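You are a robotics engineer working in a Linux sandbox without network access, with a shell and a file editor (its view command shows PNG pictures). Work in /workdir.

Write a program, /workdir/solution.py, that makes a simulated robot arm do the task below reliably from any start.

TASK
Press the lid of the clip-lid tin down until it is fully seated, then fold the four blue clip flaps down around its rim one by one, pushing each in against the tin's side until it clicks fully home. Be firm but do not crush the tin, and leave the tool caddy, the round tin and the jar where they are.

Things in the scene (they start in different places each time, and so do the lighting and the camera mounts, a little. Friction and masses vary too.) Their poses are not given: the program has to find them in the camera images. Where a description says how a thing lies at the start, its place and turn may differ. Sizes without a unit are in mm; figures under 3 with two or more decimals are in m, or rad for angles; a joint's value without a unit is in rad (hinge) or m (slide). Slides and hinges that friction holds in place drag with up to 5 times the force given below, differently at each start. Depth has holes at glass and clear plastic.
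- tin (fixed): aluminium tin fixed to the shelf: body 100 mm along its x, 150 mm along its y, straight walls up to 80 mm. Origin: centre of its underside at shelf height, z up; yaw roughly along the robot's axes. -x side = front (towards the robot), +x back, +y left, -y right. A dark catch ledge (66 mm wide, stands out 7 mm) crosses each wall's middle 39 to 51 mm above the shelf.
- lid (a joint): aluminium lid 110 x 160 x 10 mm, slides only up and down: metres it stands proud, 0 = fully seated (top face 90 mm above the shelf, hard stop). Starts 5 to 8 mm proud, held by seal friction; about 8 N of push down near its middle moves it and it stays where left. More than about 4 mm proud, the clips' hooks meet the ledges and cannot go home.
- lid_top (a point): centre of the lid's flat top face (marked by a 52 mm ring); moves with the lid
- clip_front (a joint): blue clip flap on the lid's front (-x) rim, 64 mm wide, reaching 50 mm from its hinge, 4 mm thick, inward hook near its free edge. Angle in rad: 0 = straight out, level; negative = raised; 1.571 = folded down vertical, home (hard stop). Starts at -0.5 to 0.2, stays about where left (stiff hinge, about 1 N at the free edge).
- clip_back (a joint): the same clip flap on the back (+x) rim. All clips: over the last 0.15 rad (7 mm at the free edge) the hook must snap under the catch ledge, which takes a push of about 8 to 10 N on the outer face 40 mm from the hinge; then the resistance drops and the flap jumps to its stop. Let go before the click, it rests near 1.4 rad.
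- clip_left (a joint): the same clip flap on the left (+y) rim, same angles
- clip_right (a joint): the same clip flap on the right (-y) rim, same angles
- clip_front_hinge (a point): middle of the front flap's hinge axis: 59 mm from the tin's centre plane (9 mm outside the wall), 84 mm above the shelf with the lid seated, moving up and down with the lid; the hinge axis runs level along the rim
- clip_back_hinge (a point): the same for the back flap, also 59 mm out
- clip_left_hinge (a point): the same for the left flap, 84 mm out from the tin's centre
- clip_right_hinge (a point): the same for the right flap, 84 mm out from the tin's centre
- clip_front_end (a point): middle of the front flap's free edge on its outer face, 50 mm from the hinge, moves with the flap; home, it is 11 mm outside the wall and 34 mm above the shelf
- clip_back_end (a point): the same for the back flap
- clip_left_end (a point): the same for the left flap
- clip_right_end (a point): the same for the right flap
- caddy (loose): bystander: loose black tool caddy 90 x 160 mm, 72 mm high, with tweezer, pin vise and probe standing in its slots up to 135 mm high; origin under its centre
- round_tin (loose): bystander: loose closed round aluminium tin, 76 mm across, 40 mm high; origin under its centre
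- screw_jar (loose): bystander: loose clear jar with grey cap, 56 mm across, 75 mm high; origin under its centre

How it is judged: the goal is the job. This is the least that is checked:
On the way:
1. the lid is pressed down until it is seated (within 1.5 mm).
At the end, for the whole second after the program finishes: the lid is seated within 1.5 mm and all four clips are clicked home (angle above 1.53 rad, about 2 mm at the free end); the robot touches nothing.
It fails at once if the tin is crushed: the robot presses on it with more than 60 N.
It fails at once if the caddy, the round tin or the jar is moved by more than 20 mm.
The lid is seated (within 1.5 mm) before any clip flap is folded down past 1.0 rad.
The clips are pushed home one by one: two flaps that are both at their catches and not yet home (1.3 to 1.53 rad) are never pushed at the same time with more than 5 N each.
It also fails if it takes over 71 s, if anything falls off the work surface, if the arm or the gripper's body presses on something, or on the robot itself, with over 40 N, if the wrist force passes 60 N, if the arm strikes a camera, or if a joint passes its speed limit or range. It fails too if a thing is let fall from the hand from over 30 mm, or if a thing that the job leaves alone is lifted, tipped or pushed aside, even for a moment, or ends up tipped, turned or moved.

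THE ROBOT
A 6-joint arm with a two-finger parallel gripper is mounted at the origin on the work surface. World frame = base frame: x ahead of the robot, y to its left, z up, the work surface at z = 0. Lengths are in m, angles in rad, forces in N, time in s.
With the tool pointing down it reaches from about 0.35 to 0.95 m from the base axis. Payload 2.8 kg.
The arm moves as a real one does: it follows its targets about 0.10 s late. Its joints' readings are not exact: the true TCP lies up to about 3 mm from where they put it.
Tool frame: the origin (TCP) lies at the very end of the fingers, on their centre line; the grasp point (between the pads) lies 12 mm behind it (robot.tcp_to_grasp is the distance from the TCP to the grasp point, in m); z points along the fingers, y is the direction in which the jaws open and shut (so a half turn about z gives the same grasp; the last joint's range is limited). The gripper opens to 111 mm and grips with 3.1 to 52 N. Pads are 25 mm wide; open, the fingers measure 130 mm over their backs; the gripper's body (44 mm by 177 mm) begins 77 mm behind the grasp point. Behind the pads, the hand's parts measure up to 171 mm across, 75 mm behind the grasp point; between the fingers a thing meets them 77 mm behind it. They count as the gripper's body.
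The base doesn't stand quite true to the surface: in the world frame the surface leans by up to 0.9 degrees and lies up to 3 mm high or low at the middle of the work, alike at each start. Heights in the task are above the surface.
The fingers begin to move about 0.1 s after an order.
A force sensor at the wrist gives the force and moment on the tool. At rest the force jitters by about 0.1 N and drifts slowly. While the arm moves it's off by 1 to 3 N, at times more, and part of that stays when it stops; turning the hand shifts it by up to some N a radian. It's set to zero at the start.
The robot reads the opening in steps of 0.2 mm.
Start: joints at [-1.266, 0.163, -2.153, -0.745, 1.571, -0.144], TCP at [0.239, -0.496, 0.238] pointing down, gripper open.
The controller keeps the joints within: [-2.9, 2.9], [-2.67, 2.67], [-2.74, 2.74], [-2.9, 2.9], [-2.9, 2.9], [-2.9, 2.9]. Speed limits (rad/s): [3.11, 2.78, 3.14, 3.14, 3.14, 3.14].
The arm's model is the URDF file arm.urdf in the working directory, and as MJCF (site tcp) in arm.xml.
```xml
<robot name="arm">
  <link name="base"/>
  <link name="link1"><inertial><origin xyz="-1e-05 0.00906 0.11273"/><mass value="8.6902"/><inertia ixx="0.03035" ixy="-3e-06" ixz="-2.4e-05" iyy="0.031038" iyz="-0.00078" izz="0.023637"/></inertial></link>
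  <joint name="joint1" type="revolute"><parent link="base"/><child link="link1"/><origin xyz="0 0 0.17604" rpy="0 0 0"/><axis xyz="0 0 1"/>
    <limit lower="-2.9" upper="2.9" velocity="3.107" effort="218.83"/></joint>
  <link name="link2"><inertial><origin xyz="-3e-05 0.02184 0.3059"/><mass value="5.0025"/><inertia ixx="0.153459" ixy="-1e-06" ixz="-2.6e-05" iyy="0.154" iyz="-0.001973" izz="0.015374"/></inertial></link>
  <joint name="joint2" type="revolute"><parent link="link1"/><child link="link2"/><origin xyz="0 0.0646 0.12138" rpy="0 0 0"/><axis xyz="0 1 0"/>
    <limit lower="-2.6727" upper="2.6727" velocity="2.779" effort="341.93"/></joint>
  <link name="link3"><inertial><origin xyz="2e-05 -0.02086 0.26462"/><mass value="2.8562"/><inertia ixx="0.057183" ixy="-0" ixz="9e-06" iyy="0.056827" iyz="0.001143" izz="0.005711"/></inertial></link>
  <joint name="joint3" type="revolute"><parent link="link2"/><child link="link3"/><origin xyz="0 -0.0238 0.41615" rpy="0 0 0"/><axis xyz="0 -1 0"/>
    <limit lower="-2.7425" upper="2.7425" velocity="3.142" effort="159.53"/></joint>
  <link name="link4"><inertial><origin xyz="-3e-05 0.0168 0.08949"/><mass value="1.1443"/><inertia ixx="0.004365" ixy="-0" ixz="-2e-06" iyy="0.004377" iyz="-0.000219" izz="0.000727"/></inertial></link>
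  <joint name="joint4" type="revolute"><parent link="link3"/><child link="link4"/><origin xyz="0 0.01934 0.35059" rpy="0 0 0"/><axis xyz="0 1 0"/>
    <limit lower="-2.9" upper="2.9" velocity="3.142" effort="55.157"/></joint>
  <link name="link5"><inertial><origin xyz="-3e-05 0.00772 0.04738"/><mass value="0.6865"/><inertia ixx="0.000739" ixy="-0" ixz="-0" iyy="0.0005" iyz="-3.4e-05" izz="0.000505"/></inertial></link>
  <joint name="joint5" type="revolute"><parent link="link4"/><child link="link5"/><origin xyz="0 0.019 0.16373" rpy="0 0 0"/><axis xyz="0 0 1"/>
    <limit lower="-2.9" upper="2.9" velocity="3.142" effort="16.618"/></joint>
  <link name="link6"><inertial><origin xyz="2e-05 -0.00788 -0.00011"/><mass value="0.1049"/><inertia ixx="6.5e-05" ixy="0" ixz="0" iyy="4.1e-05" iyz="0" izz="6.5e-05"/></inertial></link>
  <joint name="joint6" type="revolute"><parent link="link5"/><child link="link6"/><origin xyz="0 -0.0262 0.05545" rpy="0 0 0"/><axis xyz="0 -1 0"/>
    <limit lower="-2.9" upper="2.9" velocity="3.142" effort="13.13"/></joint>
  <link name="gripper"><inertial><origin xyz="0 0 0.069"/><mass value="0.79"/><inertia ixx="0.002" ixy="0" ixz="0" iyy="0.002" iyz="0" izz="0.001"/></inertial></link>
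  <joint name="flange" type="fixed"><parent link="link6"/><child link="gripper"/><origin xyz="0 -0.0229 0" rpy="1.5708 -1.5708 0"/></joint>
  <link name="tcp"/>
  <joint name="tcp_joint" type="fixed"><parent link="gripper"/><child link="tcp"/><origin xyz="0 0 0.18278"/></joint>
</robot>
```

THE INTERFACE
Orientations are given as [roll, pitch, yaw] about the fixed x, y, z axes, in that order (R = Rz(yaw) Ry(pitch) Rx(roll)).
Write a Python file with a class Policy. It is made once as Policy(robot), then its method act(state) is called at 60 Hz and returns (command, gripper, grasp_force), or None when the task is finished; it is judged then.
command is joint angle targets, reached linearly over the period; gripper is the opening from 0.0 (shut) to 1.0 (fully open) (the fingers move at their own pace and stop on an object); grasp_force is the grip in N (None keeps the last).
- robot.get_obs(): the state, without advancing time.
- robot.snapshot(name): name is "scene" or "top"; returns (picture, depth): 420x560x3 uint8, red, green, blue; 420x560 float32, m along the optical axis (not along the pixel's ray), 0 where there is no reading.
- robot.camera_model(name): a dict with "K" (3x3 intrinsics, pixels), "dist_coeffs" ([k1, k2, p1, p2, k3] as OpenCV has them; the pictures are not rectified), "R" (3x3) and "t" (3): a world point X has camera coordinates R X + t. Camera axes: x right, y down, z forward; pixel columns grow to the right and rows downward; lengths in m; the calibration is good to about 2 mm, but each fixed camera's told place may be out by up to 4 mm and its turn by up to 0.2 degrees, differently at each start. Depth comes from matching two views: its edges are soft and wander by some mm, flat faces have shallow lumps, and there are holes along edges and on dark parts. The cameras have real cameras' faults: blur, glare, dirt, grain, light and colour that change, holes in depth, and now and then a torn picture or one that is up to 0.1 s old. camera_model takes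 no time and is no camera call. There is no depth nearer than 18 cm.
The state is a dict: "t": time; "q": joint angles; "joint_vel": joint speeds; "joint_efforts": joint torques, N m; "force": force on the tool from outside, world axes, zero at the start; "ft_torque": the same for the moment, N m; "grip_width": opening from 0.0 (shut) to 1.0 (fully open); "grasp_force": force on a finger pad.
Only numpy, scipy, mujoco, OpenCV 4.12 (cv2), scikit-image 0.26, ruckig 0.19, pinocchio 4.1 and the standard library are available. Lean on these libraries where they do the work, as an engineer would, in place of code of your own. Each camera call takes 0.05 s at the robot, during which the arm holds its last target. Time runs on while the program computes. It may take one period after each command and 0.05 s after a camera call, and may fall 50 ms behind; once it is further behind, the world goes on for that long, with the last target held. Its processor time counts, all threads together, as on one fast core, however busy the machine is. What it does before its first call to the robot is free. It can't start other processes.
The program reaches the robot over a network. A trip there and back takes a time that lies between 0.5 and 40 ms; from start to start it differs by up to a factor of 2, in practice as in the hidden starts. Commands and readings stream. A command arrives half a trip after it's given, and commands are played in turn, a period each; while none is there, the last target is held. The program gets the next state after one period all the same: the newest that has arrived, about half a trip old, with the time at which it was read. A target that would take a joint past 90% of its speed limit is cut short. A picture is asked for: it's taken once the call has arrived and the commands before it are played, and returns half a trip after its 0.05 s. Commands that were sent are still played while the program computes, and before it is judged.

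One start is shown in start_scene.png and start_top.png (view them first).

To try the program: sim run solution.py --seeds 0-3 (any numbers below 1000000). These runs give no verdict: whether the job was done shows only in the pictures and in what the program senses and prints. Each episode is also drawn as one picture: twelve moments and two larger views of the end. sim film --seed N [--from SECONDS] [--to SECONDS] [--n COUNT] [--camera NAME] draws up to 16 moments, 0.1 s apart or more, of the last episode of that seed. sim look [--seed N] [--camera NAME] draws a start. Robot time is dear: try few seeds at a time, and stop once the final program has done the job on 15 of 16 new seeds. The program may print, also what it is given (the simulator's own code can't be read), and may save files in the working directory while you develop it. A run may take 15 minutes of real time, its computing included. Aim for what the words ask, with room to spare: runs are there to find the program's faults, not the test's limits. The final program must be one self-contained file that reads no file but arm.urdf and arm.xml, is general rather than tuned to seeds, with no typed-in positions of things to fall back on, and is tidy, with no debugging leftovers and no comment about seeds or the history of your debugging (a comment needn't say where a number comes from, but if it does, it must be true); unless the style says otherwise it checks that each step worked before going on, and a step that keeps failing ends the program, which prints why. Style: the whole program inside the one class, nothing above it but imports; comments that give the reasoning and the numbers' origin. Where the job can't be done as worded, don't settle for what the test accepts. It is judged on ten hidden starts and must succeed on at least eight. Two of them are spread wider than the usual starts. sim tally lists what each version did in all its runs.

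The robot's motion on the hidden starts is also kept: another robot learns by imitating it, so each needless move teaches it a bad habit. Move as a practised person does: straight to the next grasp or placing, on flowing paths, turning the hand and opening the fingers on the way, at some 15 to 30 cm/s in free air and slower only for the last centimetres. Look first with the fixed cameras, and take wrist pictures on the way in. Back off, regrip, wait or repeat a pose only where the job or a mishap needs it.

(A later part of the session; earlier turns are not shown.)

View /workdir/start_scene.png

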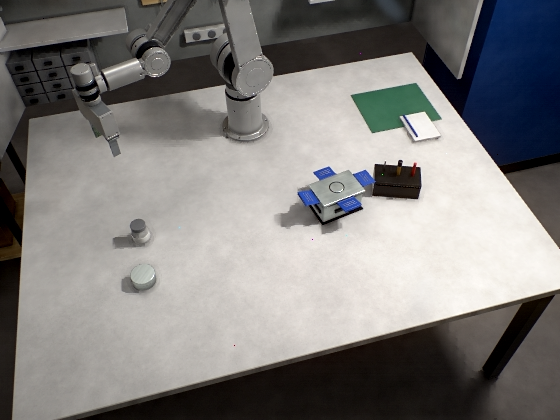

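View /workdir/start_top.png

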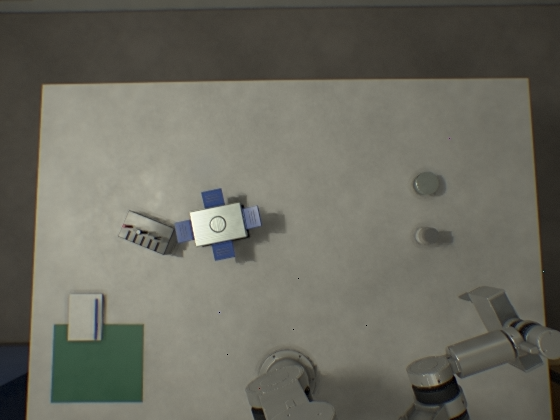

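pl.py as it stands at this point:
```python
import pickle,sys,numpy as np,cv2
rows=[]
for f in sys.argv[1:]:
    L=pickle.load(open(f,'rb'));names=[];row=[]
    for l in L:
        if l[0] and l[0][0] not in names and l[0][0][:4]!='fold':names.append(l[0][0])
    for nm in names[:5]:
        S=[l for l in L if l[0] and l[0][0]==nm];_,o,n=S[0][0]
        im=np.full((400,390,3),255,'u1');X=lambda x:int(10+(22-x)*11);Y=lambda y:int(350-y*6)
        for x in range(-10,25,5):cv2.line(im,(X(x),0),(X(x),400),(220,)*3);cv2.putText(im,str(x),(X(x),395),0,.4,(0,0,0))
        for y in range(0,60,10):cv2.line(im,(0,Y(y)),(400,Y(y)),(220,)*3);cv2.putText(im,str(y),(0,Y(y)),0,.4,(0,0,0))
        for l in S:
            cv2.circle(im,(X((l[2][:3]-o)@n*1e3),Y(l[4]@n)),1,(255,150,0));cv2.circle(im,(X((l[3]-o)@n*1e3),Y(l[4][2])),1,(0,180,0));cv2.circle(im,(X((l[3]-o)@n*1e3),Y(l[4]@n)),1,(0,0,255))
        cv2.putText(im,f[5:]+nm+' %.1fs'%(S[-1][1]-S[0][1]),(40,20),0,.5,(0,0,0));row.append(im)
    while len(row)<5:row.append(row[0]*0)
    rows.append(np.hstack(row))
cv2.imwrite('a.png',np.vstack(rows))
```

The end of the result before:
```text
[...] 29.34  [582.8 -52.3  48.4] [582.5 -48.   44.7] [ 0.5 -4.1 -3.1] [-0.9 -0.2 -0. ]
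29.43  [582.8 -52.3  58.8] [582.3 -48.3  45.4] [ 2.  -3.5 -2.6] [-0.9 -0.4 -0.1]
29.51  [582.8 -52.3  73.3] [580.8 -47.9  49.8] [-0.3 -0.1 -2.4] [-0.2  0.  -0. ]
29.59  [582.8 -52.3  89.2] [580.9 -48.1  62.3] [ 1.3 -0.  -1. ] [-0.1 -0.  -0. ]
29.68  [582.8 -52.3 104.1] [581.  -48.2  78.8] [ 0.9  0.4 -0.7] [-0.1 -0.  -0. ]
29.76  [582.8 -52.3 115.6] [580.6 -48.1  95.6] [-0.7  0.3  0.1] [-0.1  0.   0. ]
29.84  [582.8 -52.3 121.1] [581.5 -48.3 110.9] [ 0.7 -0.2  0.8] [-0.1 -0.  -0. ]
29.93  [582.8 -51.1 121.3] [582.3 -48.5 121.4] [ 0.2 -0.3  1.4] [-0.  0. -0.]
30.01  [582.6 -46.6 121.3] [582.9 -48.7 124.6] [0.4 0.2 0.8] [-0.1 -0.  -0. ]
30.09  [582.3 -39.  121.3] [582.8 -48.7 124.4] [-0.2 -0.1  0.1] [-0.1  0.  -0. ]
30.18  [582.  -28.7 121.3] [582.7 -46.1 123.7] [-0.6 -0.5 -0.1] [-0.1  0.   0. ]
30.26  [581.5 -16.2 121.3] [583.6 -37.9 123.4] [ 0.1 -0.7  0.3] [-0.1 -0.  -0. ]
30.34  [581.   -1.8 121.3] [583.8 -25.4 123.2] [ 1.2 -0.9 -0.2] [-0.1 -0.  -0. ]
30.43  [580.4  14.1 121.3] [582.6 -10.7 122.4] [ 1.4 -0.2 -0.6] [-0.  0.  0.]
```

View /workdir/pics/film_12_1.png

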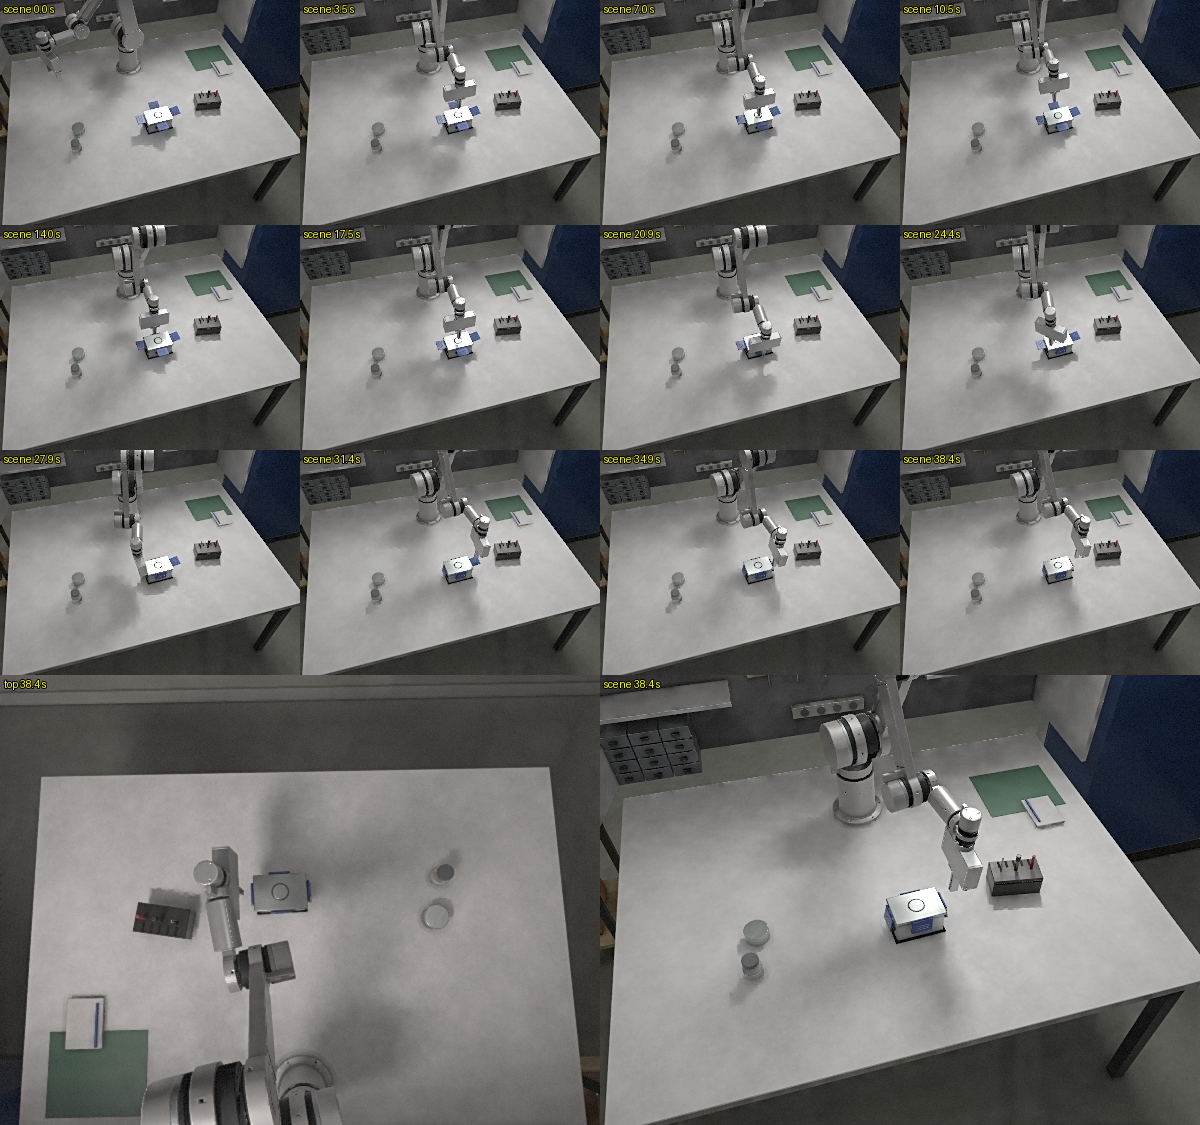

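```bash
cd /workdir; cat > solution.py <<'E'
import cv2
import mujoco
import numpy as np
from scipy.interpolate import BSpline
from scipy.optimize import least_squares
from scipy.spatial.transform import Rotation
from scipy.special import expit


class Policy:
    """Seats the lid and clicks the four clips home with the tip of the shut fingers.

    The fixed cameras give the tin's place to some mm; touch gives the rest and tells whether
    each step worked. The steps are generators that yield one hand pose per period:
    [x, y, z of the TCP, lean about x, lean about y, yaw]. Units are m, rad, N and s.
    """

    class Failure(Exception):
        """A step did not work and the job cannot go on."""

    # Sizes from the task's description; pairs are along the tin's x and y.
    LID_HALF = np.array([0.055, 0.080])
    LID_TOP = 0.090
    HINGE_OUT = np.array([0.059, 0.084])
    HINGE_Z = 0.084
    FLAP_LENGTH = 0.050
    FLAP_HALF = 0.032
    FLAP_FACE = 0.002       # outer face of a flap from its hinge axis
    FINGER_HALF = 0.0125
    BODY_HALF = 0.089
    # Quarter turns from the tin's +x. Opposite clips go in pairs, so the hand turns only once.
    SIDES = {"front": 2, "back": 0, "right": 3, "left": 1}

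    DT = 1 / 60
    UP = np.array([0.0, 0.0, 1.0])
    AIR_SPEED = 0.28
    FOLD_SPEED = 0.09
    TOUCH_SPEED = 0.012
    ACCEL = 0.8             # the arm overshot by 3 mm at 1.3 m/s2
    HOP = 0.050             # above the hinges; a fully raised flap ends 26 mm above them
    LEAN = 0.1              # the hand leans outwards, so that only its tip meets the flap

    def __init__(self, robot):
        self.robot = robot
        self.model = mujoco.MjModel.from_xml_path("arm.xml")
        self.data = mujoco.MjData(self.model)
        self.state = self.q = self.pose = None
        self.tare = np.zeros(3)
        self.origin = self.yaw = self.clutter = self.lid_drag = None
        self.job = self.run()

    def act(self, state):
        self.state = state
        pose = next(self.job, None)
        if pose is None:
            return None
        self.pose = pose
        self.q = self.inverse(pose, self.q)
        return self.q, 0.0, 40.0

    # ---------------------------------------------------------------- the job

    def run(self):
        self.q = np.array(self.state["q"])
        place, turn = self.forward(self.q)
        self.pose = np.r_[place, 0.0, 0.0, np.arctan2(turn[1, 0], turn[0, 0])]
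        # Each step leaves its way out here, and the next one blends it into its own way in.
        self.way_out = []
        try:
            self.locate()
            yield from self.seat_lid()
            for side in self.SIDES:
                yield from self.close_clip(side)
            print("Done: the lid is seated and all four clips clicked home.")
        except self.Failure as failure:
            print(f"Stopped: {failure}.")
        if self.way_out:
            yield from self.curve(self.way_out)

    def seat_lid(self):
        """Press the middle of the lid until it has slid down and met its stop."""
        first = self.lid_drag is None
        yaw = self.yaw if first else self.pose[5]
        top = self.origin + self.UP * self.LID_TOP
        # The first way in stays above the caddy's tools (135 mm). The press starts 14 mm up:
        # 8 mm for the lid standing proud and 6 mm for the cameras' error.
        way_in = [np.r_[top + self.UP * up, 0.0, 0.0, yaw] for up in (0.11 if first else 0.045, 0.014)]
        yield from self.travel(way_in)
        self.way_out = [np.r_[top + self.UP * 0.045, 0.0, 0.0, yaw]]

        touch, drags = None, []
        for _ in range(round(12 / self.DT)):
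            force, z = self.force(), self.tcp()[2]
            load = np.linalg.norm(force)
            if force[2] < 4.0:      # half of the least force that moves the lid
                touch, drags = None, []
            elif touch is None:
                touch = z
            if touch is not None:
                # The lid slides at least 5 mm, so its first 3.5 mm show the seal's drag.
                if first and touch - z < 0.0035:
                    drags.append(force[2])
                    self.lid_drag = np.median(drags[-15:])
                elif force[2] > self.lid_drag + 6.0 and (first or z < top[2] + 0.001):
                    self.origin[2] = z - self.LID_TOP
                    print(f"Lid seated after {1000 * (touch - z):.1f} mm at {self.lid_drag:.0f} N.")
                    return
            if load > 52.0 or z < top[2] - 0.012:
                break
            # Against the stop the force grows by some 20 N/mm while the arm lags, so the speed
            # falls with the load. The wrist flexes sideways too: give way to that force.
            speed = self.TOUCH_SPEED if touch is None else np.interp(load, [12, 45], [0.006, 0.001])
            yield self.step(np.r_[0.00015 * force[:2], -speed])
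        raise self.Failure(f"the lid did not slide to its stop (pressed with {force[2]:.0f} N)")

    def close_clip(self, side):
        for last_try in (False, False, True):
            clicked, lift = yield from self.stroke(side)
            if not clicked and last_try:
                raise self.Failure(f"the {side} clip did not click home in three tries")
            print(f"The {side} clip {'clicked home' if clicked else 'did not click'}.")
            # A lid that has come up is what blocks a hook, and a pull near its drag may raise it.
            if not clicked or lift > 0.85 * self.lid_drag:
                yield from self.seat_lid()
            if clicked:
                return

    def stroke(self, side):
        """Fold one flap down and push it home. Returns (clicked, greatest upward pull on it)."""
        quarter = self.SIDES[side]
        heading = self.yaw + quarter * np.pi / 2
        out = np.array([np.cos(heading), np.sin(heading), 0.0])
        hinge = self.origin + out * self.HINGE_OUT[quarter % 2] + self.UP * self.HINGE_Z
        # The fingers' straight side edge does the pushing, with the gripper's long body along the
        # wall. Of the two quarter turns, take the one that keeps the last joint nearer its middle.
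        bearing = np.arctan2(self.origin[1], self.origin[0])
        yaw = self.yaw + quarter % 2 * np.copysign(np.pi / 2, bearing - self.yaw)
        lean = self.LEAN * np.cross(self.UP, out)[:2]
        edge_to_tcp = self.FINGER_HALF * (out * np.cos(self.LEAN) - self.UP * np.sin(self.LEAN))

        def at(away, up):
            """The pose with the tip's inner edge this far out from the hinge and above it."""
            return np.r_[hinge + edge_to_tcp + out * away + self.UP * up, lean, yaw]

        # The push ends some 39 mm below the hinge, with the gripper's body 130 mm above the shelf.
        # Where something stands under the body, push higher up, to clear the caddy's tools.
        away, along = self.local(self.clutter, np.r_[hinge[:2], heading]).T
        crowded = np.sum((np.abs(away - 0.03) < 0.035) & (np.abs(along) < self.BODY_HALF)) > 15
        depth = 0.025 if crowded else 0.033

        # Coming down 22 mm out keeps the 25 mm wide fingers within the flap's own sweep.
        yield from self.travel([at(0.022, self.HOP), at(0.022, 0.006 - depth), at(0.014, -depth)],
                               slow_length=depth + 0.025)
        clicked, lift = yield from self.snap(out, hinge + edge_to_tcp)

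        # Let go before rising, or friction would take the lid up with the fingers.
        up = (self.pose[:3] - hinge - edge_to_tcp)[2]
        away = (self.tcp() - hinge - edge_to_tcp) @ out
        self.way_out = [at(away + 0.004, up), at(away + 0.012, up), at(away + 0.012, self.HOP)]
        if clicked:     # the stop tells where this wall is better than the cameras do
            self.origin += out * (away - self.FLAP_FACE)
        return clicked, lift

    def snap(self, out, flush):
        """Push inwards through the catch to the stop. flush: the TCP with the tip's edge at the hinge."""
        # A force away from the base flexes the tip upwards, by 0.16 mm/N as measured. Sinking by
        # as much, on a path that slopes down as well, makes friction hold the lid down.
        flex = 0.00016 * max(0.0, out[:2] @ flush[:2] / np.linalg.norm(flush[:2]))
        pushes, catch, dropped = [], None, False
        drag = peak = lift = 0.0
        for _ in range(round(6 / self.DT)):
            force = self.force()
            push, away = force @ out, (self.tcp() - flush) @ out
            lift = max(lift, -force[2])
            sink = flex * max(0.0, push - peak)
            peak = max(peak, push)
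            if catch is None:
                pushes.append(push)
                drag = np.median(pushes)
                if push > max(drag + 3.5, 6.0):
                    catch = away
            else:
                dropped |= push < peak - 4.0 and catch - away > 0.001
                if dropped and push > drag + 9.0 and catch - away > 0.0025:
                    return True, lift
            if np.linalg.norm(force) > 40.0 or away < -0.012:
                break
            speed = self.TOUCH_SPEED if catch is None else 0.007
            yield self.step(-speed * (out + 0.35 * self.UP) - self.UP * sink / self.DT)
        return False, lift

    # ---------------------------------------------------------------- seeing

    def locate(self):
        """Find the tin in both cameras, looking again if a picture is spoilt."""
        views = {"top": [], "scene": []}
        for _ in range(4):
            for name, found in views.items():
                view = self.look(name)
                if view is not None:
                    found.append(view)
            pair = views["top"][-1:] + views["scene"][-1:]
            if self.adopt(pair):
                return
        # One camera will do if it sees the same twice.
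        if not any(self.adopt(found[-2:]) for found in views.values()):
            raise self.Failure("the cameras did not find the tin")

    def adopt(self, pair):
        """Take the tin's pose from two views if they agree as well as the calibration allows."""
        if len(pair) < 2:
            return False
        (origin, yaw, clutter), (other_origin, other_yaw, _) = pair
        shift = other_origin - origin
        turn = (other_yaw - yaw + np.pi / 2) % np.pi - np.pi / 2
        if np.linalg.norm(shift) > 0.018 or abs(turn) > 0.06:
            return False
        # The top camera is half as far away as the other, so it counts double.
        self.origin, self.yaw, self.clutter = origin + shift / 3, yaw + turn / 3, clutter
        return True

    def look(self, name):
        """One camera's (tin origin, tin yaw, xy points of other things), or None."""
        picture, depth = self.robot.snapshot(name)
        camera = self.robot.camera_model(name)
        rows, columns = np.nonzero(depth)
        if len(rows) < 5000:
            return None
        pixels = np.c_[columns, rows].astype(float)[:, None]
        rays = cv2.undistortPoints(pixels, camera["K"], camera["dist_coeffs"])[:, 0]
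        rays = np.c_[rays, np.ones(len(rays))] @ camera["R"]
        points = rays * depth[rows, columns, None] - camera["t"] @ camera["R"]
        # Keep what lies ahead of the base, within reach and near the surface.
        keep = ((points[:, 0] > 0.15) & (np.hypot(points[:, 0], points[:, 1]) < 1.05)
                & (np.abs(points[:, 2] - 0.06) < 0.1))
        if keep.sum() < 5000:
            return None
        points, rays, colour = points[keep], rays[keep], picture[rows[keep], columns[keep]]

        basis = np.c_[points[:, :2], np.ones(len(points))]
        surface = np.zeros(3)
        for band in (0.03, 0.015, 0.01):
            near = np.flatnonzero(np.abs(points[:, 2] - basis @ surface) < band)[::15]
            surface = np.linalg.lstsq(basis[near], points[near, 2], rcond=None)[0]
        height = points[:, 2] - basis @ surface

        # Lid and flaps stand above the caddy's box and the jar (75 mm); colour adds drooping flaps.
        blue = colour[:, 2] > 1.2 * colour[:, :2].max(axis=1) + 5
        high = (height > 0.082) | (blue & (height > 0.05))
        # Slide lower points up their rays to the lid's level, so that the outline casts no shadow.
        rise = np.maximum(self.LID_TOP - height, 0.0)
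        pose = self.match_outline(points[:, :2] + rays[:, :2] * (rise / rays[:, 2])[:, None], high)
        if pose is None:
            return None
        standing = points[height > 0.03, :2]
        clutter = standing[self.outline(self.local(standing, pose)) > 0.015]
        return np.r_[pose[:2], surface @ [pose[0], pose[1], 1.0]], pose[2], clutter

    def match_outline(self, xy, high):
        """The [x, y, yaw] at which the cross of lid and flaps covers the high points, or None."""
        cell, half = 0.008, 20
        corner = xy.min(axis=0) - cell * half
        index = np.round((xy - corner) / cell).astype(int)
        grid = np.zeros(index.max(axis=0) + half + 1, np.float32)
        grid[tuple(index.T)] = np.where(high, 1, -1)
        offsets = np.moveaxis(np.mgrid[-half:half + 1, -half:half + 1], 0, -1) * cell
        matches = []
        for yaw in np.radians(np.arange(-90, 90, 6)):   # the tin is alike after a half turn
            distance = self.outline(self.local(offsets, np.array([0.0, 0.0, yaw])))
            score = cv2.filter2D(grid, -1, np.where(distance < 0, 1.0, -1.0 * (distance < 0.025)))
            place = corner + cell * np.array(np.unravel_index(score.argmax(), grid.shape))
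            matches.append((score.max(), *place, yaw))
        rough = np.array(max(matches)[1:])

        # Refine on the points near the outline. A fourth unknown takes up the soft depth edges.
        edge = np.abs(self.outline(self.local(xy, rough))) < 0.02
        xy, high = xy[edge], high[edge]
        if high.sum() < 500:
            return None
        fit = least_squares(lambda p: expit(-(self.outline(self.local(xy, p)) + p[3]) / 0.002) - high,
                            np.r_[rough, 0.0], x_scale=[1, 1, 10, 1], max_nfev=20)
        # In sound pictures 92 to 98% of these points fell on the right side of the outline.
        sound = np.mean(np.abs(fit.fun) < 0.5) > 0.88 and abs(fit.x[3]) < 0.005
        return fit.x[:3] if sound else None

    def outline(self, xy):
        """How far points in the tin's frame lie outside the lid with its flaps spread."""
        reach = self.HINGE_OUT + self.FLAP_LENGTH
        boxes = [self.LID_HALF, (reach[0], self.FLAP_HALF), (self.FLAP_HALF, reach[1])]
        return np.min([(np.abs(xy) - box).max(axis=-1) for box in boxes], axis=0)

    @staticmethod
    def local(xy, frame):
        """World points in the level frame [x, y, yaw]."""
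        c, s = np.cos(frame[2]), np.sin(frame[2])
        return (xy - frame[:2]) @ np.array([[c, -s], [s, c]])

    # ---------------------------------------------------------------- moving

    def travel(self, way_in, slow_length=0.0):
        """Flow out of the last contact and into the next, arriving at touching speed."""
        in_air, released = [], False
        for pose in self.curve(self.way_out + way_in, self.TOUCH_SPEED, slow_length):
            # Folding the stiffest flap takes about 12 N at 22 mm from its hinge.
            load = np.linalg.norm(self.force())
            released |= load < 10.0
            if released and load > 32.0:
                self.way_out = [np.r_[self.tcp() + self.UP * 0.08, self.pose[3:]]]
                self.pose = np.r_[(self.tcp() + self.pose[:3]) / 2, self.pose[3:]]
                raise self.Failure("the hand met something on its way")
            if self.tcp()[2] > self.origin[2] + self.HINGE_Z + 0.035:
                in_air.append(self.state["force"])
            yield pose
        if in_air:      # the sensor's zero shifts as the hand moves and turns
            self.tare = np.median(in_air[-40:], axis=0)

    def curve(self, controls, end_speed=0.0, slow_length=0.0):
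        """Poses along the spline from the present pose, rounding the controls, to the last one."""
        controls = np.array([self.pose] + controls)
        degree = min(2, len(controls) - 1)
        knots = np.r_[[0.0] * degree, np.linspace(0, 1, len(controls) - degree + 1), [1.0] * degree]
        spline = BSpline(knots, controls, degree)
        u = np.linspace(0, 1, 400)
        # Turning counts as 0.15 m/rad, which keeps the wrist under 2 rad/s.
        path = spline(u) * [1, 1, 1, 0.15, 0.15, 0.15]
        s = np.r_[0.0, np.cumsum(np.linalg.norm(np.diff(path, axis=0), axis=1) + 1e-9)]
        bend = np.linalg.norm(np.gradient(np.gradient(path, s, axis=0), s, axis=0), axis=1)
        limit = np.where(s > s[-1] - slow_length, self.FOLD_SPEED, self.AIR_SPEED)
        squared = np.minimum(limit ** 2, self.ACCEL / (bend + 1e-9))
        squared[[0, -1]] = 0.0, end_speed ** 2
        # Speeding up and slowing down change the squared speed by at most 2 a ds.
        ramp = 2 * self.ACCEL * s
        squared = np.minimum.accumulate(squared - ramp) + ramp
        squared = np.minimum.accumulate((squared + ramp)[::-1])[::-1] - ramp
        speed = np.sqrt(np.maximum(squared, 0.0))
        t = np.r_[0.0, np.cumsum(2 * np.diff(s) / (speed[1:] + speed[:-1]))]
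        ticks = np.linspace(0, t[-1], int(np.ceil(t[-1] / self.DT)) + 1)[1:]
        return spline(np.interp(ticks, t, u))

    def step(self, velocity):
        return self.pose + np.r_[velocity * self.DT, 0.0, 0.0, 0.0]

    def force(self):
        return self.state["force"] - self.tare

    def tcp(self):
        return self.forward(self.state["q"])[0]

    def forward(self, q):
        self.data.qpos[:] = q
        mujoco.mj_kinematics(self.model, self.data)
        site = self.data.site("tcp")
        return site.xpos.copy(), site.xmat.reshape(3, 3).copy()

    def inverse(self, pose, q):
        """Joint angles for a pose, by Newton steps from the nearby angles q."""
        goal = (Rotation.from_rotvec([pose[3], pose[4], 0.0])
                * Rotation.from_euler("xyz", [np.pi, 0.0, pose[5]])).as_matrix()
        jacobian = np.zeros((6, 6))
        for _ in range(3):
            place, turn = self.forward(q)
            mujoco.mj_comPos(self.model, self.data)
            mujoco.mj_jacSite(self.model, self.data, jacobian[:3], jacobian[3:], self.model.site("tcp").id)
            error = np.r_[pose[:3] - place, Rotation.from_matrix(goal @ turn.T).as_rotvec()]
            q = q + np.linalg.solve(jacobian, error)
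        return q
E
cat > dbg_tail.py <<'E'

Base=Policy
class Policy(Base):
    PROBE=True
    def __init__(s,r):
        super().__init__(r);s.log=[];s.tag=''
    def act(s,st):
        r=super().act(st)
        if r is None:
            import pickle
            pickle.dump(s.log,open('/workdir/data/log%s.pkl'%s.name,'wb'))
            print('min Fz %.1f'%min(l[4][2] for l in s.log),'max|q|',np.abs([l[5] for l in s.log]).max(0).round(2))
        else: s.log.append((s.tag,st['t'],s.pose.copy(),s.tcp(),s.force(),st['q']))
        return r
    def look(s,n):
        v=super().look(n);print(n,v and ((v[0]*1e3).round(1),round(v[1]*57.3,1),'clutter gap',np.sort(s.outline(s.local(v[2],np.r_[v[0][:2],v[1]])))[15].round(3)));return v
    def locate(s):
        super().locate();s.name='%d_%d'%tuple(s.origin[:2]*1e3);print(s.name)
    def travel(s,w,slow_length=0.):
        if s.tag and s.tag[0][:3]!='lid':pass
        k=0
        for p in super().travel(w,slow_length):
            k+=1
            if k>22:s.tag=''
            yield p
        if not slow_length:s.tag=('lid%d'%len(s.log),s.origin+s.UP*.09,s.UP)
    def snap(s,out,flush):
        s.tag=('clip%d'%len(s.log),flush,out)
        r=yield from super().snap(out,flush)
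        print('   t %.1f away %.1f depth %.1f'%(s.state['t'],(s.tcp()-flush)@out*1e3,(s.tcp()-flush)[2]*1e3),r,s.tare.round(1))
        return r
    def run(s):
        yield from super().run()
        print('finish',s.state['t'])
        if s.PROBE:
            z=s.origin[2];s.way_out=[];s.tag=''
            yield from s.curve([np.r_[s.origin+s.UP*.14,0,0,s.yaw]])
            yield from s.seat_lid();print('PROBE dz',round((s.origin[2]-z)*1e3,2))
            yield from s.curve(s.way_out)
E
cat solution.py dbg_tail.py > dbg.py; rm data/log*; sim run dbg.py --seeds 0-3; python3 pl.py data/log*
```

View /workdir/a.png

```text
seed 0: ran (25.68 s, 0.36 s of it while the program computed)
  peaks (forces smoothed over 0.04 s; joint_speed as a share of its limit): {'wrist_N': 39.55, 'joint_speed': 0.56}
  printed:
    top (array([620.9, -10. ,  -2. ]), np.float64(-25.7), 'clutter gap', np.float64(0.181))
    scene (array([611.7,  -8.4,   5.4]), np.float64(-25.5), 'clutter gap', np.float64(0.022))
    617_-9
    Lid seated after 7.5 mm at 8 N.
       t 8.5 away 2.1 depth -36.8 (True, np.float64(3.1481411693591297)) [-1.5 -0.4  0.7]
    The front clip clicked home.
       t 12.2 away 0.7 depth -40.4 (True, np.float64(4.4420521228180805)) [-0.4  0.2  0.3]
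    The back clip clicked home.
       t 16.2 away 0.2 depth -37.5 (True, np.float64(2.324927690952355)) [-1.4 -0.3  0.1]
    The right clip clicked home.
       t 20.0 away 0.6 depth -38.0 (True, np.float64(0.5083101624314177)) [-0.9 -0.5 -0.3]
    The left clip clicked home.
    Done: the lid is seated and all four clips clicked home.
    finish 20.8833
    Lid seated after 0.1 mm at 8 N.
    PROBE dz -0.09
    min Fz -4.9 max|q| [1.27 0.79 2.38 1.6  1.67 1.5 ]
seed 1: ran (27.4 s, 0.31 s of it while the program computed)
  peaks (forces smoothed over 0.04 s; joint_speed as a share of its limit): {'wrist_N': 39.9, 'joint_speed': 0.58}
  printed:
    top (array([5.774e+02, 6.130e+01, 1.000e-01]), np.float64(1.9), 'clutter gap', np.float64(0.142))
    scene (array([581. ,  58.1,  -5.3]), np.float64(2.4), 'clutter gap', np.float64(0.02))
    578_60
    Lid seated after 6.0 mm at 7 N.
       t 8.5 away -1.3 depth -38.1 (True, np.float64(2.8575647369488943)) [-0.1  0.9  0.6]
    The front clip clicked home.
       t 12.2 away 0.5 depth -40.6 (True, 0.0) [0.1 0.4 0.7]
    The back clip clicked home.
       t 15.9 away 5.3 depth -34.8 (True, np.float64(12.123005630059716)) [-0.   0.6 -0. ]
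    The right clip clicked home.
    Lid seated after 0.1 mm at 7 N.
       t 21.7 away 0.7 depth -36.8 (True, np.float64(3.8641574263817104)) [-0.4  0.4  0.2]
    The left clip clicked home.
    Done: the lid is seated and all four clips clicked home.
    finish 22.6167
    Lid seated after 0.0 mm at 7 N.
    PROBE dz 0.02
    min Fz -12.1 max|q| [1.27 0.76 2.52 1.75 1.67 1.88]
seed 2: ran (25.25 s, 0.35 s of it while the program computed)
  peaks (forces smoothed over 0.04 s; joint_speed as a share of its limit): {'wrist_N': 42.02, 'joint_speed': 0.57}
  printed:
    top (array([548.8,  -1.3,   3. ]), np.float64(-34.3), 'clutter gap', np.float64(0.179))
    scene (array([5.431e+02, 3.300e+00, 2.000e-01]), np.float64(-34.6), 'clutter gap', np.float64(0.023))
    546_0
    Lid seated after 6.9 mm at 9 N.
       t 8.1 away 2.8 depth -33.9 (True, np.float64(4.746616279105844)) [-0.3 -0.2  0.6]
    The front clip clicked home.
       t 11.8 away 0.7 depth -38.7 (True, 0.0) [ 0.4 -0.2 -0. ]
    The back clip clicked home.
       t 15.7 away 3.1 depth -36.9 (True, np.float64(3.415963683897791)) [0.3 0.3 0. ]
    The right clip clicked home.
       t 19.6 away 0.6 depth -37.4 (True, np.float64(3.8689526032818224)) [-0.2 -0.4  0.4]
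    The left clip clicked home.
    Done: the lid is seated and all four clips clicked home.
    finish 20.45
    Lid seated after 0.1 mm at 9 N.
    PROBE dz -0.09
    min Fz -4.7 max|q| [1.27 0.73 2.55 1.77 1.67 1.38]
seed 3: ran (27.89 s, 0.33 s of it while the program computed)
  peaks (forces smoothed over 0.04 s; joint_speed as a share of its limit): {'wrist_N': 40.41, 'joint_speed': 0.62}
  printed:
    top (array([ 5.299e+02,  4.000e-01, -4.000e-01]), np.float64(-10.2), 'clutter gap', np.float64(0.184))
    scene (array([528.4,   1.2,  -5.6]), np.float64(-9.5), 'clutter gap', np.float64(0.021))
    529_0
    Lid seated after 5.3 mm at 8 N.
       t 8.3 away 0.6 depth -36.4 (True, np.float64(6.652826365487757)) [ 0.2 -0.1  0.4]
    The front clip clicked home.
       t 12.1 away 0.7 depth -38.4 (True, np.float64(9.409266059244612)) [-0.5 -0.5  0.6]
    The back clip clicked home.
    Lid seated after 0.2 mm at 8 N.
       t 18.4 away -2.3 depth -38.4 (True, np.float64(3.6028285913313467)) [ 0.2 -0.1 -0.4]
    The right clip clicked home.
       t 22.2 away 0.6 depth -37.2 (True, np.float64(2.94877064420142)) [ 0.1 -0.5  0.3]
    The left clip clicked home.
    Done: the lid is seated and all four clips clicked home.
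    finish 23.1083
    Lid seated after 0.1 mm at 8 N.
    PROBE dz 0.03
    min Fz -9.4 max|q| [1.27 0.78 2.66 1.94 1.67 1.81]
seed 0 drawn, picture: /workdir/pics/film_16_0.png
seed 1 drawn, picture: /workdir/pics/film_16_1.png
seed 2 drawn, picture: /workdir/pics/film_16_2.png
seed 3 drawn, picture: /workdir/pics/film_16_3.png
4 run
```

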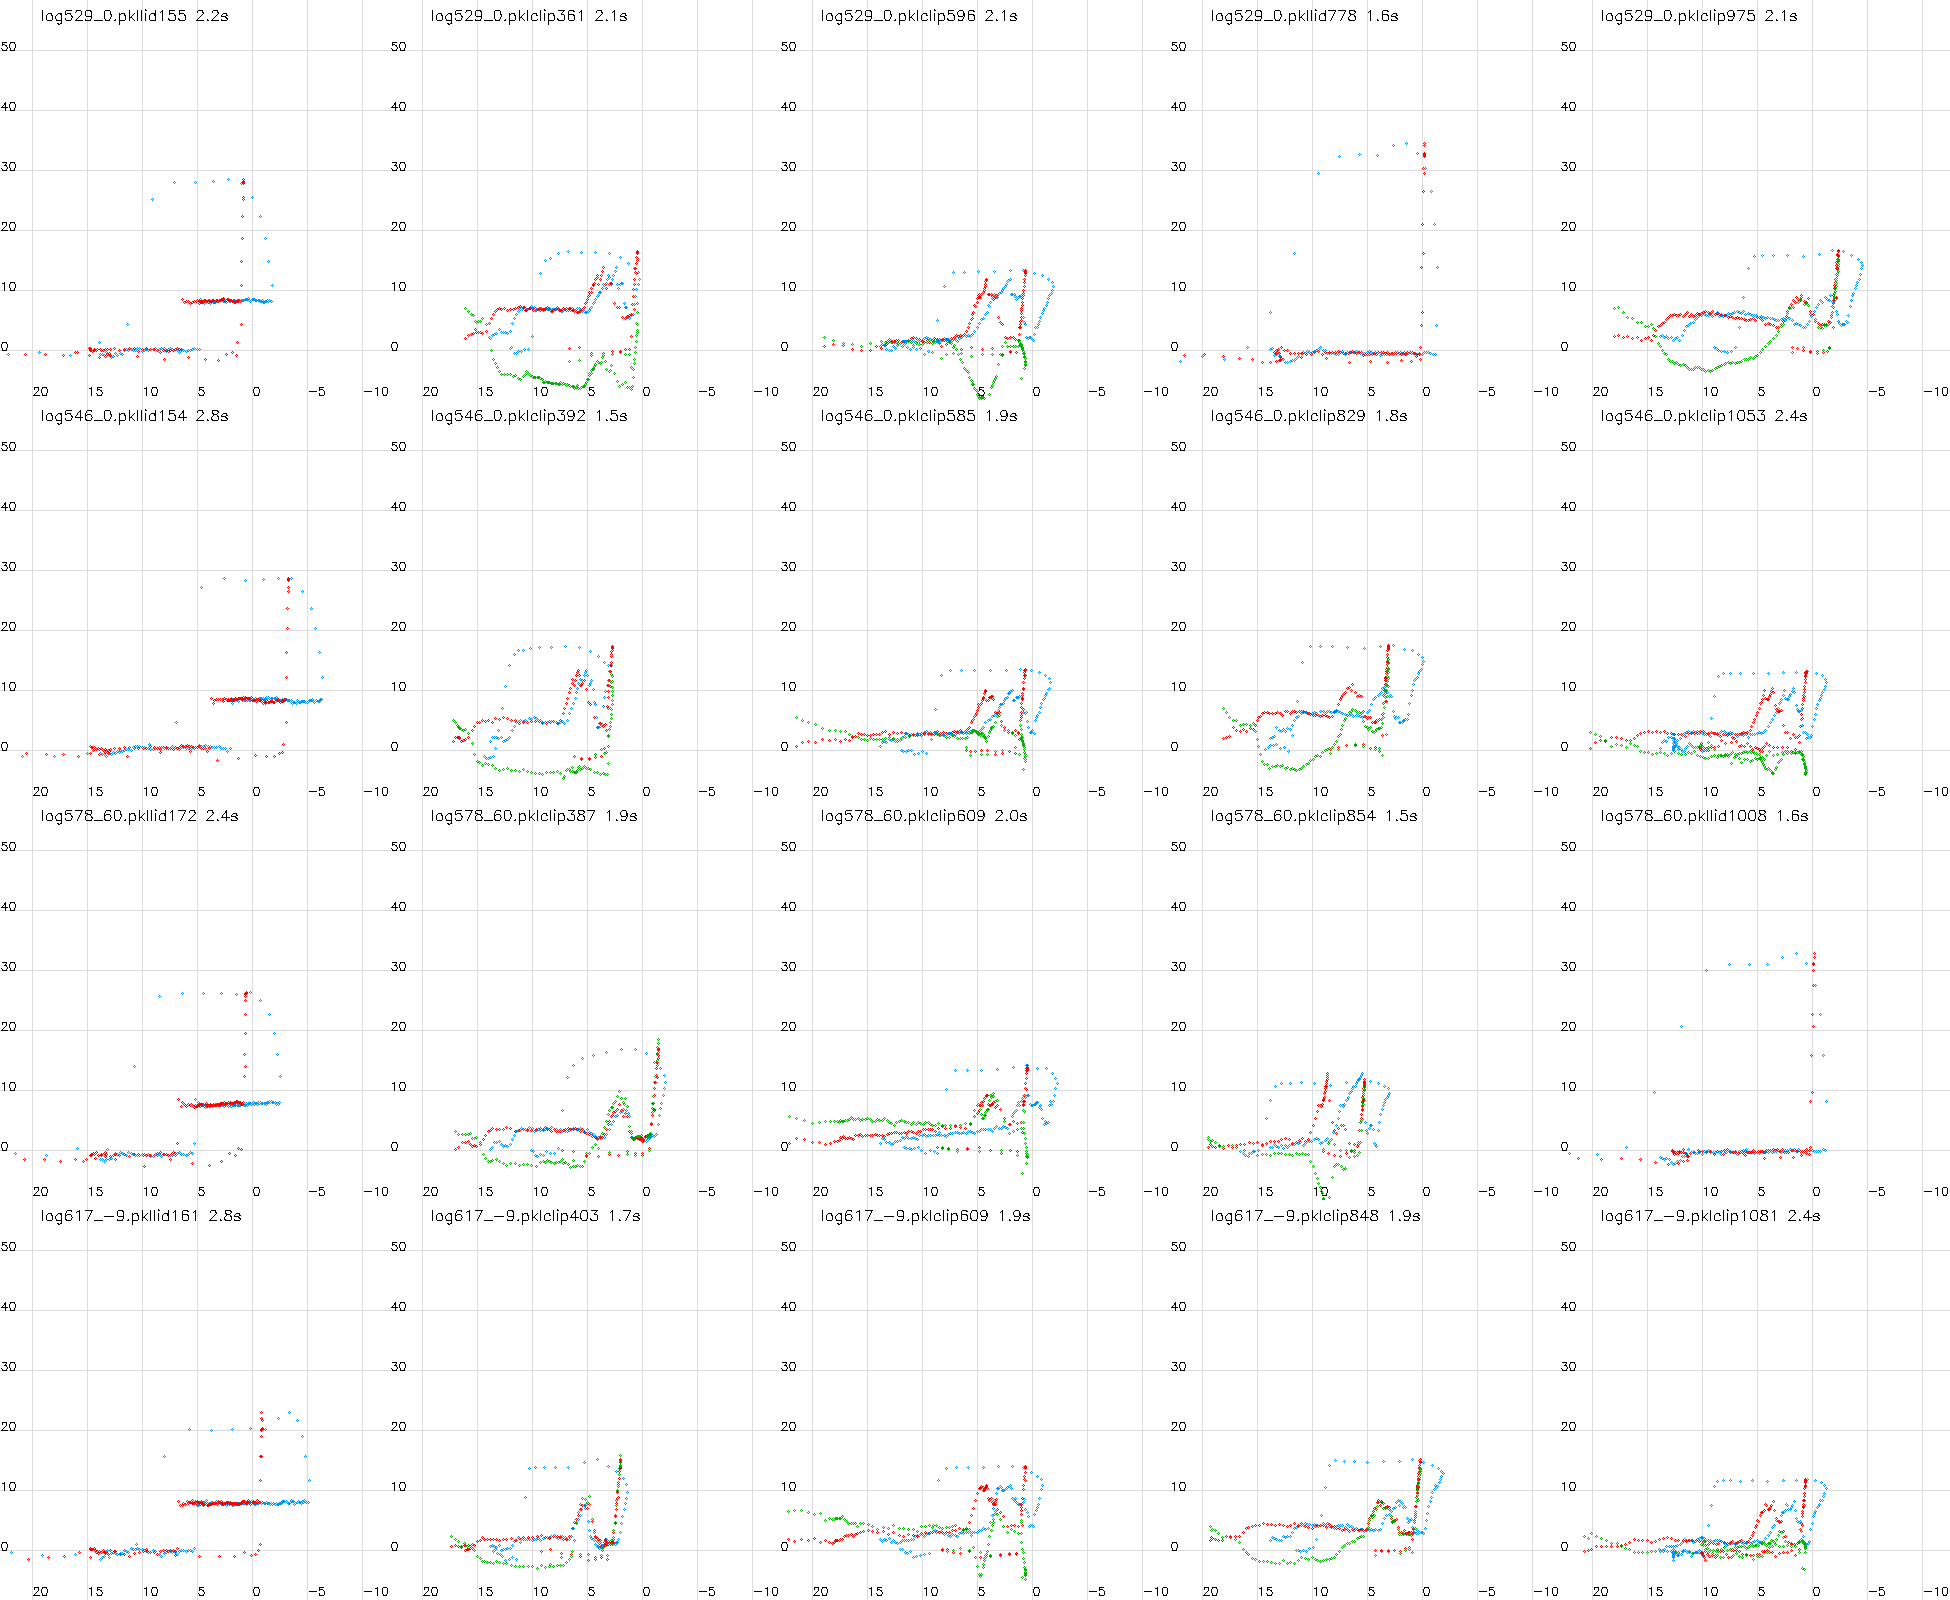

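```bash
cd /workdir; python3 - <<'E'
import pickle,numpy as np
np.set_printoptions(precision=2,suppress=True,linewidth=170)
from solution import Policy
p=Policy(None)
for lean in(.1,.05,0,-.05):
  for off,z in((.022,.085),(.022,.06),(.014,.045)):
    r=[]
    for x in(.53,.51,.5,.49,.48,.47,.46):
        q=np.array([-.1,.5,-2.4,-1.4,1.57,0])
        for i in range(4):q=p.inverse(np.array([x-.059-.0125-off,0,z,0,-lean,0]),q)
        r.append(q[2])
    print(lean,off,z,np.array(r),q)
L=pickle.load(open('data/log529_0.pkl','rb'))
for l in L[320:460:4]+L[550:700:4]:print(round(l[1],2),l[0][:1],l[2][:3]*1e3,(l[3]-l[2][:3])*1e3,l[4],l[5][2].round(2))
E
time sim look --seed 100 --camera top
```

```text
0.1 0.022 0.085 [-2.68 -2.74 -2.77 -2.8  -2.83 -2.86 -2.89] [-0.23  0.75 -2.89 -2.16  1.59 -0.23]
0.1 0.022 0.06 [-2.67 -2.73 -2.76 -2.79 -2.82 -2.85 -2.88] [-0.23  0.94 -2.88 -2.35  1.59 -0.23]
0.1 0.014 0.045 [-2.64 -2.7  -2.73 -2.75 -2.78 -2.81 -2.84] [-0.23  1.   -2.84 -2.37  1.59 -0.23]
0.05 0.022 0.085 [-2.65 -2.7  -2.73 -2.76 -2.79 -2.82 -2.85] [-0.22  0.61 -2.85 -1.94  1.58 -0.22]
0.05 0.022 0.06 [-2.64 -2.7  -2.73 -2.76 -2.79 -2.82 -2.85] [-0.22  0.8  -2.85 -2.14  1.58 -0.22]
0.05 0.014 0.045 [-2.62 -2.67 -2.7  -2.73 -2.76 -2.79 -2.82] [-0.22  0.87 -2.82 -2.17  1.58 -0.22]
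0 0.022 0.085 [-2.61 -2.67 -2.7  -2.73 -2.76 -2.79 -2.82] [-0.22  0.5  -2.82 -1.75  1.57 -0.22]
0 0.022 0.06 [-2.61 -2.67 -2.7  -2.73 -2.76 -2.79 -2.82] [-0.22  0.69 -2.82 -1.94  1.57 -0.22]
0 0.014 0.045 [-2.59 -2.64 -2.67 -2.7  -2.73 -2.76 -2.79] [-0.21  0.76 -2.79 -1.99  1.57 -0.21]
-0.05 0.022 0.085 [-2.57 -2.63 -2.66 -2.69 -2.72 -2.75 -2.78] [-0.21  0.42 -2.78 -1.58  1.56 -0.21]
-0.05 0.022 0.06 [-2.58 -2.64 -2.67 -2.69 -2.72 -2.75 -2.78] [-0.21  0.59 -2.78 -1.75  1.56 -0.21]
-0.05 0.014 0.045 [-2.55 -2.61 -2.64 -2.67 -2.7  -2.73 -2.76] [-0.21  0.67 -2.76 -1.81  1.56 -0.21]
5.78  [438.17  16.67 102.54] [13.2  -3.59 20.99] [-0.35 -0.3   0.78] -2.63
5.84  [437.48  16.8   96.64] [ 8.78 -3.14 16.96] [-1.83 -0.49 -0.05] -2.65
5.91  [437.38  16.81  90.69] [ 5.53 -2.66 13.  ] [-2.22  0.36 -0.79] -2.66
5.97  [437.47  16.8   84.74] [ 4.42 -2.51 11.83] [-0.22  0.65 -0.33] -2.66
6.04  [437.69  16.76  78.8 ] [ 4.48 -2.5  12.37] [-4.84  0.09  5.36] -2.66
6.11  [438.08  16.69  72.87] [ 4.3  -2.45 12.99] [-5.24  0.5   5.42] -2.66
6.17  [438.69  16.58  66.95] [ 3.57 -2.33 13.19] [-2.3  -0.46  9.99] -2.66
6.24  [439.64  16.42  61.09] [ 2.83 -2.2  13.94] [ 4.91 -0.67 13.28] -2.66
6.31  [441.14  16.15  55.34] [ 0.75 -1.86 13.52] [ 0.58  0.37 11.27] -2.66
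6.38  [443.53  15.73  50.37] [-1.66 -1.44 11.87] [-1.21  0.62  8.82] -2.66
6.44  [445.25  15.43  48.54] [-2.59 -1.24  7.2 ] [-2.2   0.23  7.56] -2.65
6.51 ('clip361',) [446.04  15.29  48.26] [-2.41 -1.25  1.52] [-2.73  0.05  5.75] -2.64
6.58 ('clip361',) [446.83  15.16  47.98] [-2.57 -1.21 -1.48] [-2.91  0.62  4.8 ] -2.64
6.64 ('clip361',) [447.61  15.02  47.7 ] [-2.3  -1.23 -1.37] [-5.21  0.75 -0.1 ] -2.64
6.71 ('clip361',) [448.24  14.91  47.48] [-2.25 -1.32 -1.  ] [-6.68  1.53 -3.56] -2.63
6.78 ('clip361',) [448.7   14.83  47.32] [-1.75 -1.41 -0.57] [-6.63  1.3  -4.09] -2.63
6.84 ('clip361',) [449.16  14.75  47.15] [-1.26 -1.47 -0.15] [-7.11  0.96 -4.89] -2.63
6.91 ('clip361',) [449.62  14.67  46.99] [-1.19 -1.46 -0.09] [-6.55  0.73 -3.57] -2.63
6.97 ('clip361',) [450.08  14.58  46.83] [-1.16 -1.47 -0.06] [-6.86  0.79 -4.43] -2.63
7.04 ('clip361',) [450.54  14.5   46.66] [-1.18 -1.44 -0.01] [-6.92  0.07 -4.61] -2.63
7.11 ('clip361',) [451.    14.42  46.5 ] [-1.18 -1.42  0.02] [-6.8   0.21 -4.92] -2.62
7.17 ('clip361',) [451.45  14.34  46.34] [-1.19 -1.41  0.07] [-7.14 -0.06 -5.43] -2.62
7.24 ('clip361',) [451.91  14.26  46.17] [-1.18 -1.42  0.12] [-6.44 -0.01 -5.55] -2.62
7.31 ('clip361',) [452.37  14.18  46.01] [-1.12 -1.4   0.22] [-6.94 -0.32 -5.78] -2.62
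7.38 ('clip361',) [452.83  14.1   45.85] [-1.08 -1.41  0.3 ] [-7.05 -0.21 -5.53] -2.62
7.44 ('clip361',) [453.29  14.02  45.68] [-1.04 -1.4   0.39] [-6.98 -0.19 -5.98] -2.62
7.51 ('clip361',) [453.75  13.94  45.52] [-1.02 -1.47  0.46] [-6.51  0.35 -6.5 ] -2.62
7.58 ('clip361',) [454.21  13.86  45.36] [-0.97 -1.46  0.54] [-6.44  0.22 -6.35] -2.62
7.64 ('clip361',) [454.67  13.78  45.19] [-1.   -1.45  0.57] [-7.77  0.19 -5.8 ] -2.61
7.71 ('clip361',) [455.13  13.7   45.03] [-1.1  -1.42  0.62] [-9.12  0.48 -4.3 ] -2.61
7.78 ('clip361',) [455.59  13.62  44.87] [-1.21 -1.4   0.68] [-11.09   0.31  -3.2 ] -2.61
7.84 ('clip361',) [456.05  13.54  44.7 ] [-1.31 -1.37  0.74] [-12.54   0.63  -1.88] -2.61
7.91 ('clip361',) [456.51  13.45  44.54] [-1.36 -1.35  0.81] [-12.52   0.56  -2.02] -2.61
7.97 ('clip361',) [456.97  13.37  44.38] [-1.34 -1.35  0.91] [-10.35   0.51  -3.27] -2.61
8.04 ('clip361',) [457.43  13.29  44.21] [-1.11 -1.36  1.05] [-7.96 -0.29 -4.  ] -2.61
9.61  [616.76 -14.68 110.58] [-18.22   7.26  16.8 ] [ 0.13 -0.66  0.31] -2.07
9.68  [620.72 -15.37 104.  ] [-9.99  6.08 16.3 ] [ 0.16 -1.03  0.33] -2.03
9.74  [622.38 -15.66  98.29] [-4.38  4.86 13.46] [ 1.11 -0.71  0.02] -2.0
9.81  [622.81 -15.74  92.34] [-2.05  4.24 11.09] [ 0.23  0.04 -0.84] -1.98
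9.88  [622.75 -15.73  86.38] [-2.48  3.92  9.49] [-0.17 -0.33 -0.99] -1.98
9.94  [622.57 -15.7   80.41] [-1.91  3.23 10.18] [-1.98  1.1   1.09] -1.98
10.01  [622.23 -15.64  74.46] [ 0.04  2.09 12.06] [-1.76  0.86  0.8 ] -1.98
10.07  [621.68 -15.54  68.51] [ 1.94  1.02 13.31] [-1.12  1.6   0.9 ] -1.98
10.14  [620.84 -15.39  62.61] [ 3.84  0.15 13.93] [-3.05  1.3   2.99] -1.98
10.21  [619.51 -15.16  56.8 ] [ 5.7  -0.6  14.07] [-1.2   0.58  3.34] -1.98
10.28  [617.31 -14.77  51.38] [ 6.43 -0.99 12.79] [-0.09 -0.25  3.33] -1.98
10.34  [615.18 -14.4   48.74] [ 6.09 -1.12  8.63] [-0.33 -0.58  2.42] -1.99
10.41 ('clip596',) [614.35 -14.25  48.18] [ 3.71 -0.7   3.06] [0.79 0.31 1.02] -2.0
10.47 ('clip596',) [613.56 -14.12  47.9 ] [ 1.48 -0.36 -0.54] [0.69 0.11 0.61] -2.01
10.54 ('clip596',) [612.77 -13.98  47.54] [ 1.11 -0.36 -0.94] [1.6  0.56 1.81] -2.01
10.61 ('clip596',) [611.98 -13.84  47.23] [ 1.29 -0.37 -0.87] [1.71 0.33 1.33] -2.01
10.68 ('clip596',) [611.19 -13.7   46.95] [ 1.24 -0.38 -0.99] [1.49 0.42 1.14] -2.02
10.74 ('clip596',) [610.41 -13.56  46.61] [ 1.04 -0.36 -1.14] [1.99 0.59 1.06] -2.02
10.81 ('clip596',) [609.62 -13.42  46.33] [ 0.87 -0.36 -1.34] [1.64 0.61 1.27] -2.02
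10.88 ('clip596',) [608.83 -13.29  46.05] [ 0.77 -0.36 -1.49] [1.87 0.31 1.4 ] -2.02
10.94 ('clip596',) [608.04 -13.15  45.77] [ 0.66 -0.38 -1.64] [1.86 0.27 1.44] -2.03
11.01 ('clip596',) [607.25 -13.01  45.44] [ 0.66 -0.34 -1.45] [2.41 0.23 0.01] -2.03
11.07 ('clip596',) [606.47 -12.87  45.12] [ 0.66 -0.31 -0.99] [ 2.62 -0.04 -3.01] -2.03
11.14 ('clip596',) [605.68 -12.73  44.44] [ 0.87 -0.38 -0.11] [ 5.13 -0.52 -5.08] -2.03
11.21 ('clip596',) [605.05 -12.62  43.87] [ 1.18 -0.43  0.63] [ 7.34 -0.65 -6.48] -2.04
11.28 ('clip596',) [604.59 -12.54  43.44] [ 1.28 -0.46  1.  ] [ 9.  -1.  -7.8] -2.04
11.34 ('clip596',) [604.13 -12.46  43.23] [ 1.46 -0.5   1.18] [ 9.14 -1.06 -7.9 ] -2.04
11.41 ('clip596',) [603.67 -12.38  42.91] [ 1.69 -0.54  1.47] [10.31 -0.94 -8.34] -2.04
11.47 ('clip596',) [603.22 -12.3   42.53] [ 1.98 -0.61  1.83] [11.63 -1.15 -9.41] -2.04
11.54 ('clip596',) [602.76 -12.22  42.36] [ 2.01 -0.6   1.84] [ 9.2  -0.85 -6.33] -2.04
11.61 ('clip596',) [602.3  -12.14  42.2 ] [ 2.11 -0.63  1.9 ] [ 8.92 -0.48 -4.83] -2.05
11.68 ('clip596',) [601.84 -12.06  42.04] [ 2.08 -0.6   1.83] [ 4.57 -0.02 -0.79] -2.05
11.74 ('clip596',) [601.38 -11.98  41.87] [ 1.64 -0.55  1.53] [2.18 0.66 0.53] -2.05
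11.81 ('clip596',) [600.92 -11.9   41.71] [ 1.28 -0.53  1.25] [2.66 0.15 1.22] -2.05
11.88 ('clip596',) [600.46 -11.82  41.55] [ 1.68 -0.61  1.51] [ 4.71 -0.2   0.97] -2.05
11.94 ('clip596',) [600.   -11.74  41.38] [ 2.01 -0.66  1.67] [ 6.9  -0.28  0.76] -2.05
12.01 ('clip596',) [599.54 -11.65  41.22] [ 2.34 -0.71  1.86] [ 9.04 -0.85 -0.18] -2.05
12.07 ('clip596',) [599.31 -11.62  41.1 ] [ 2.45 -0.75  2.01] [11.15 -1.31 -1.12] -2.05
picture: /workdir/pics/look_2.png

real	0m1.652s
user	0m0.017s
sys	0m0.016s
```

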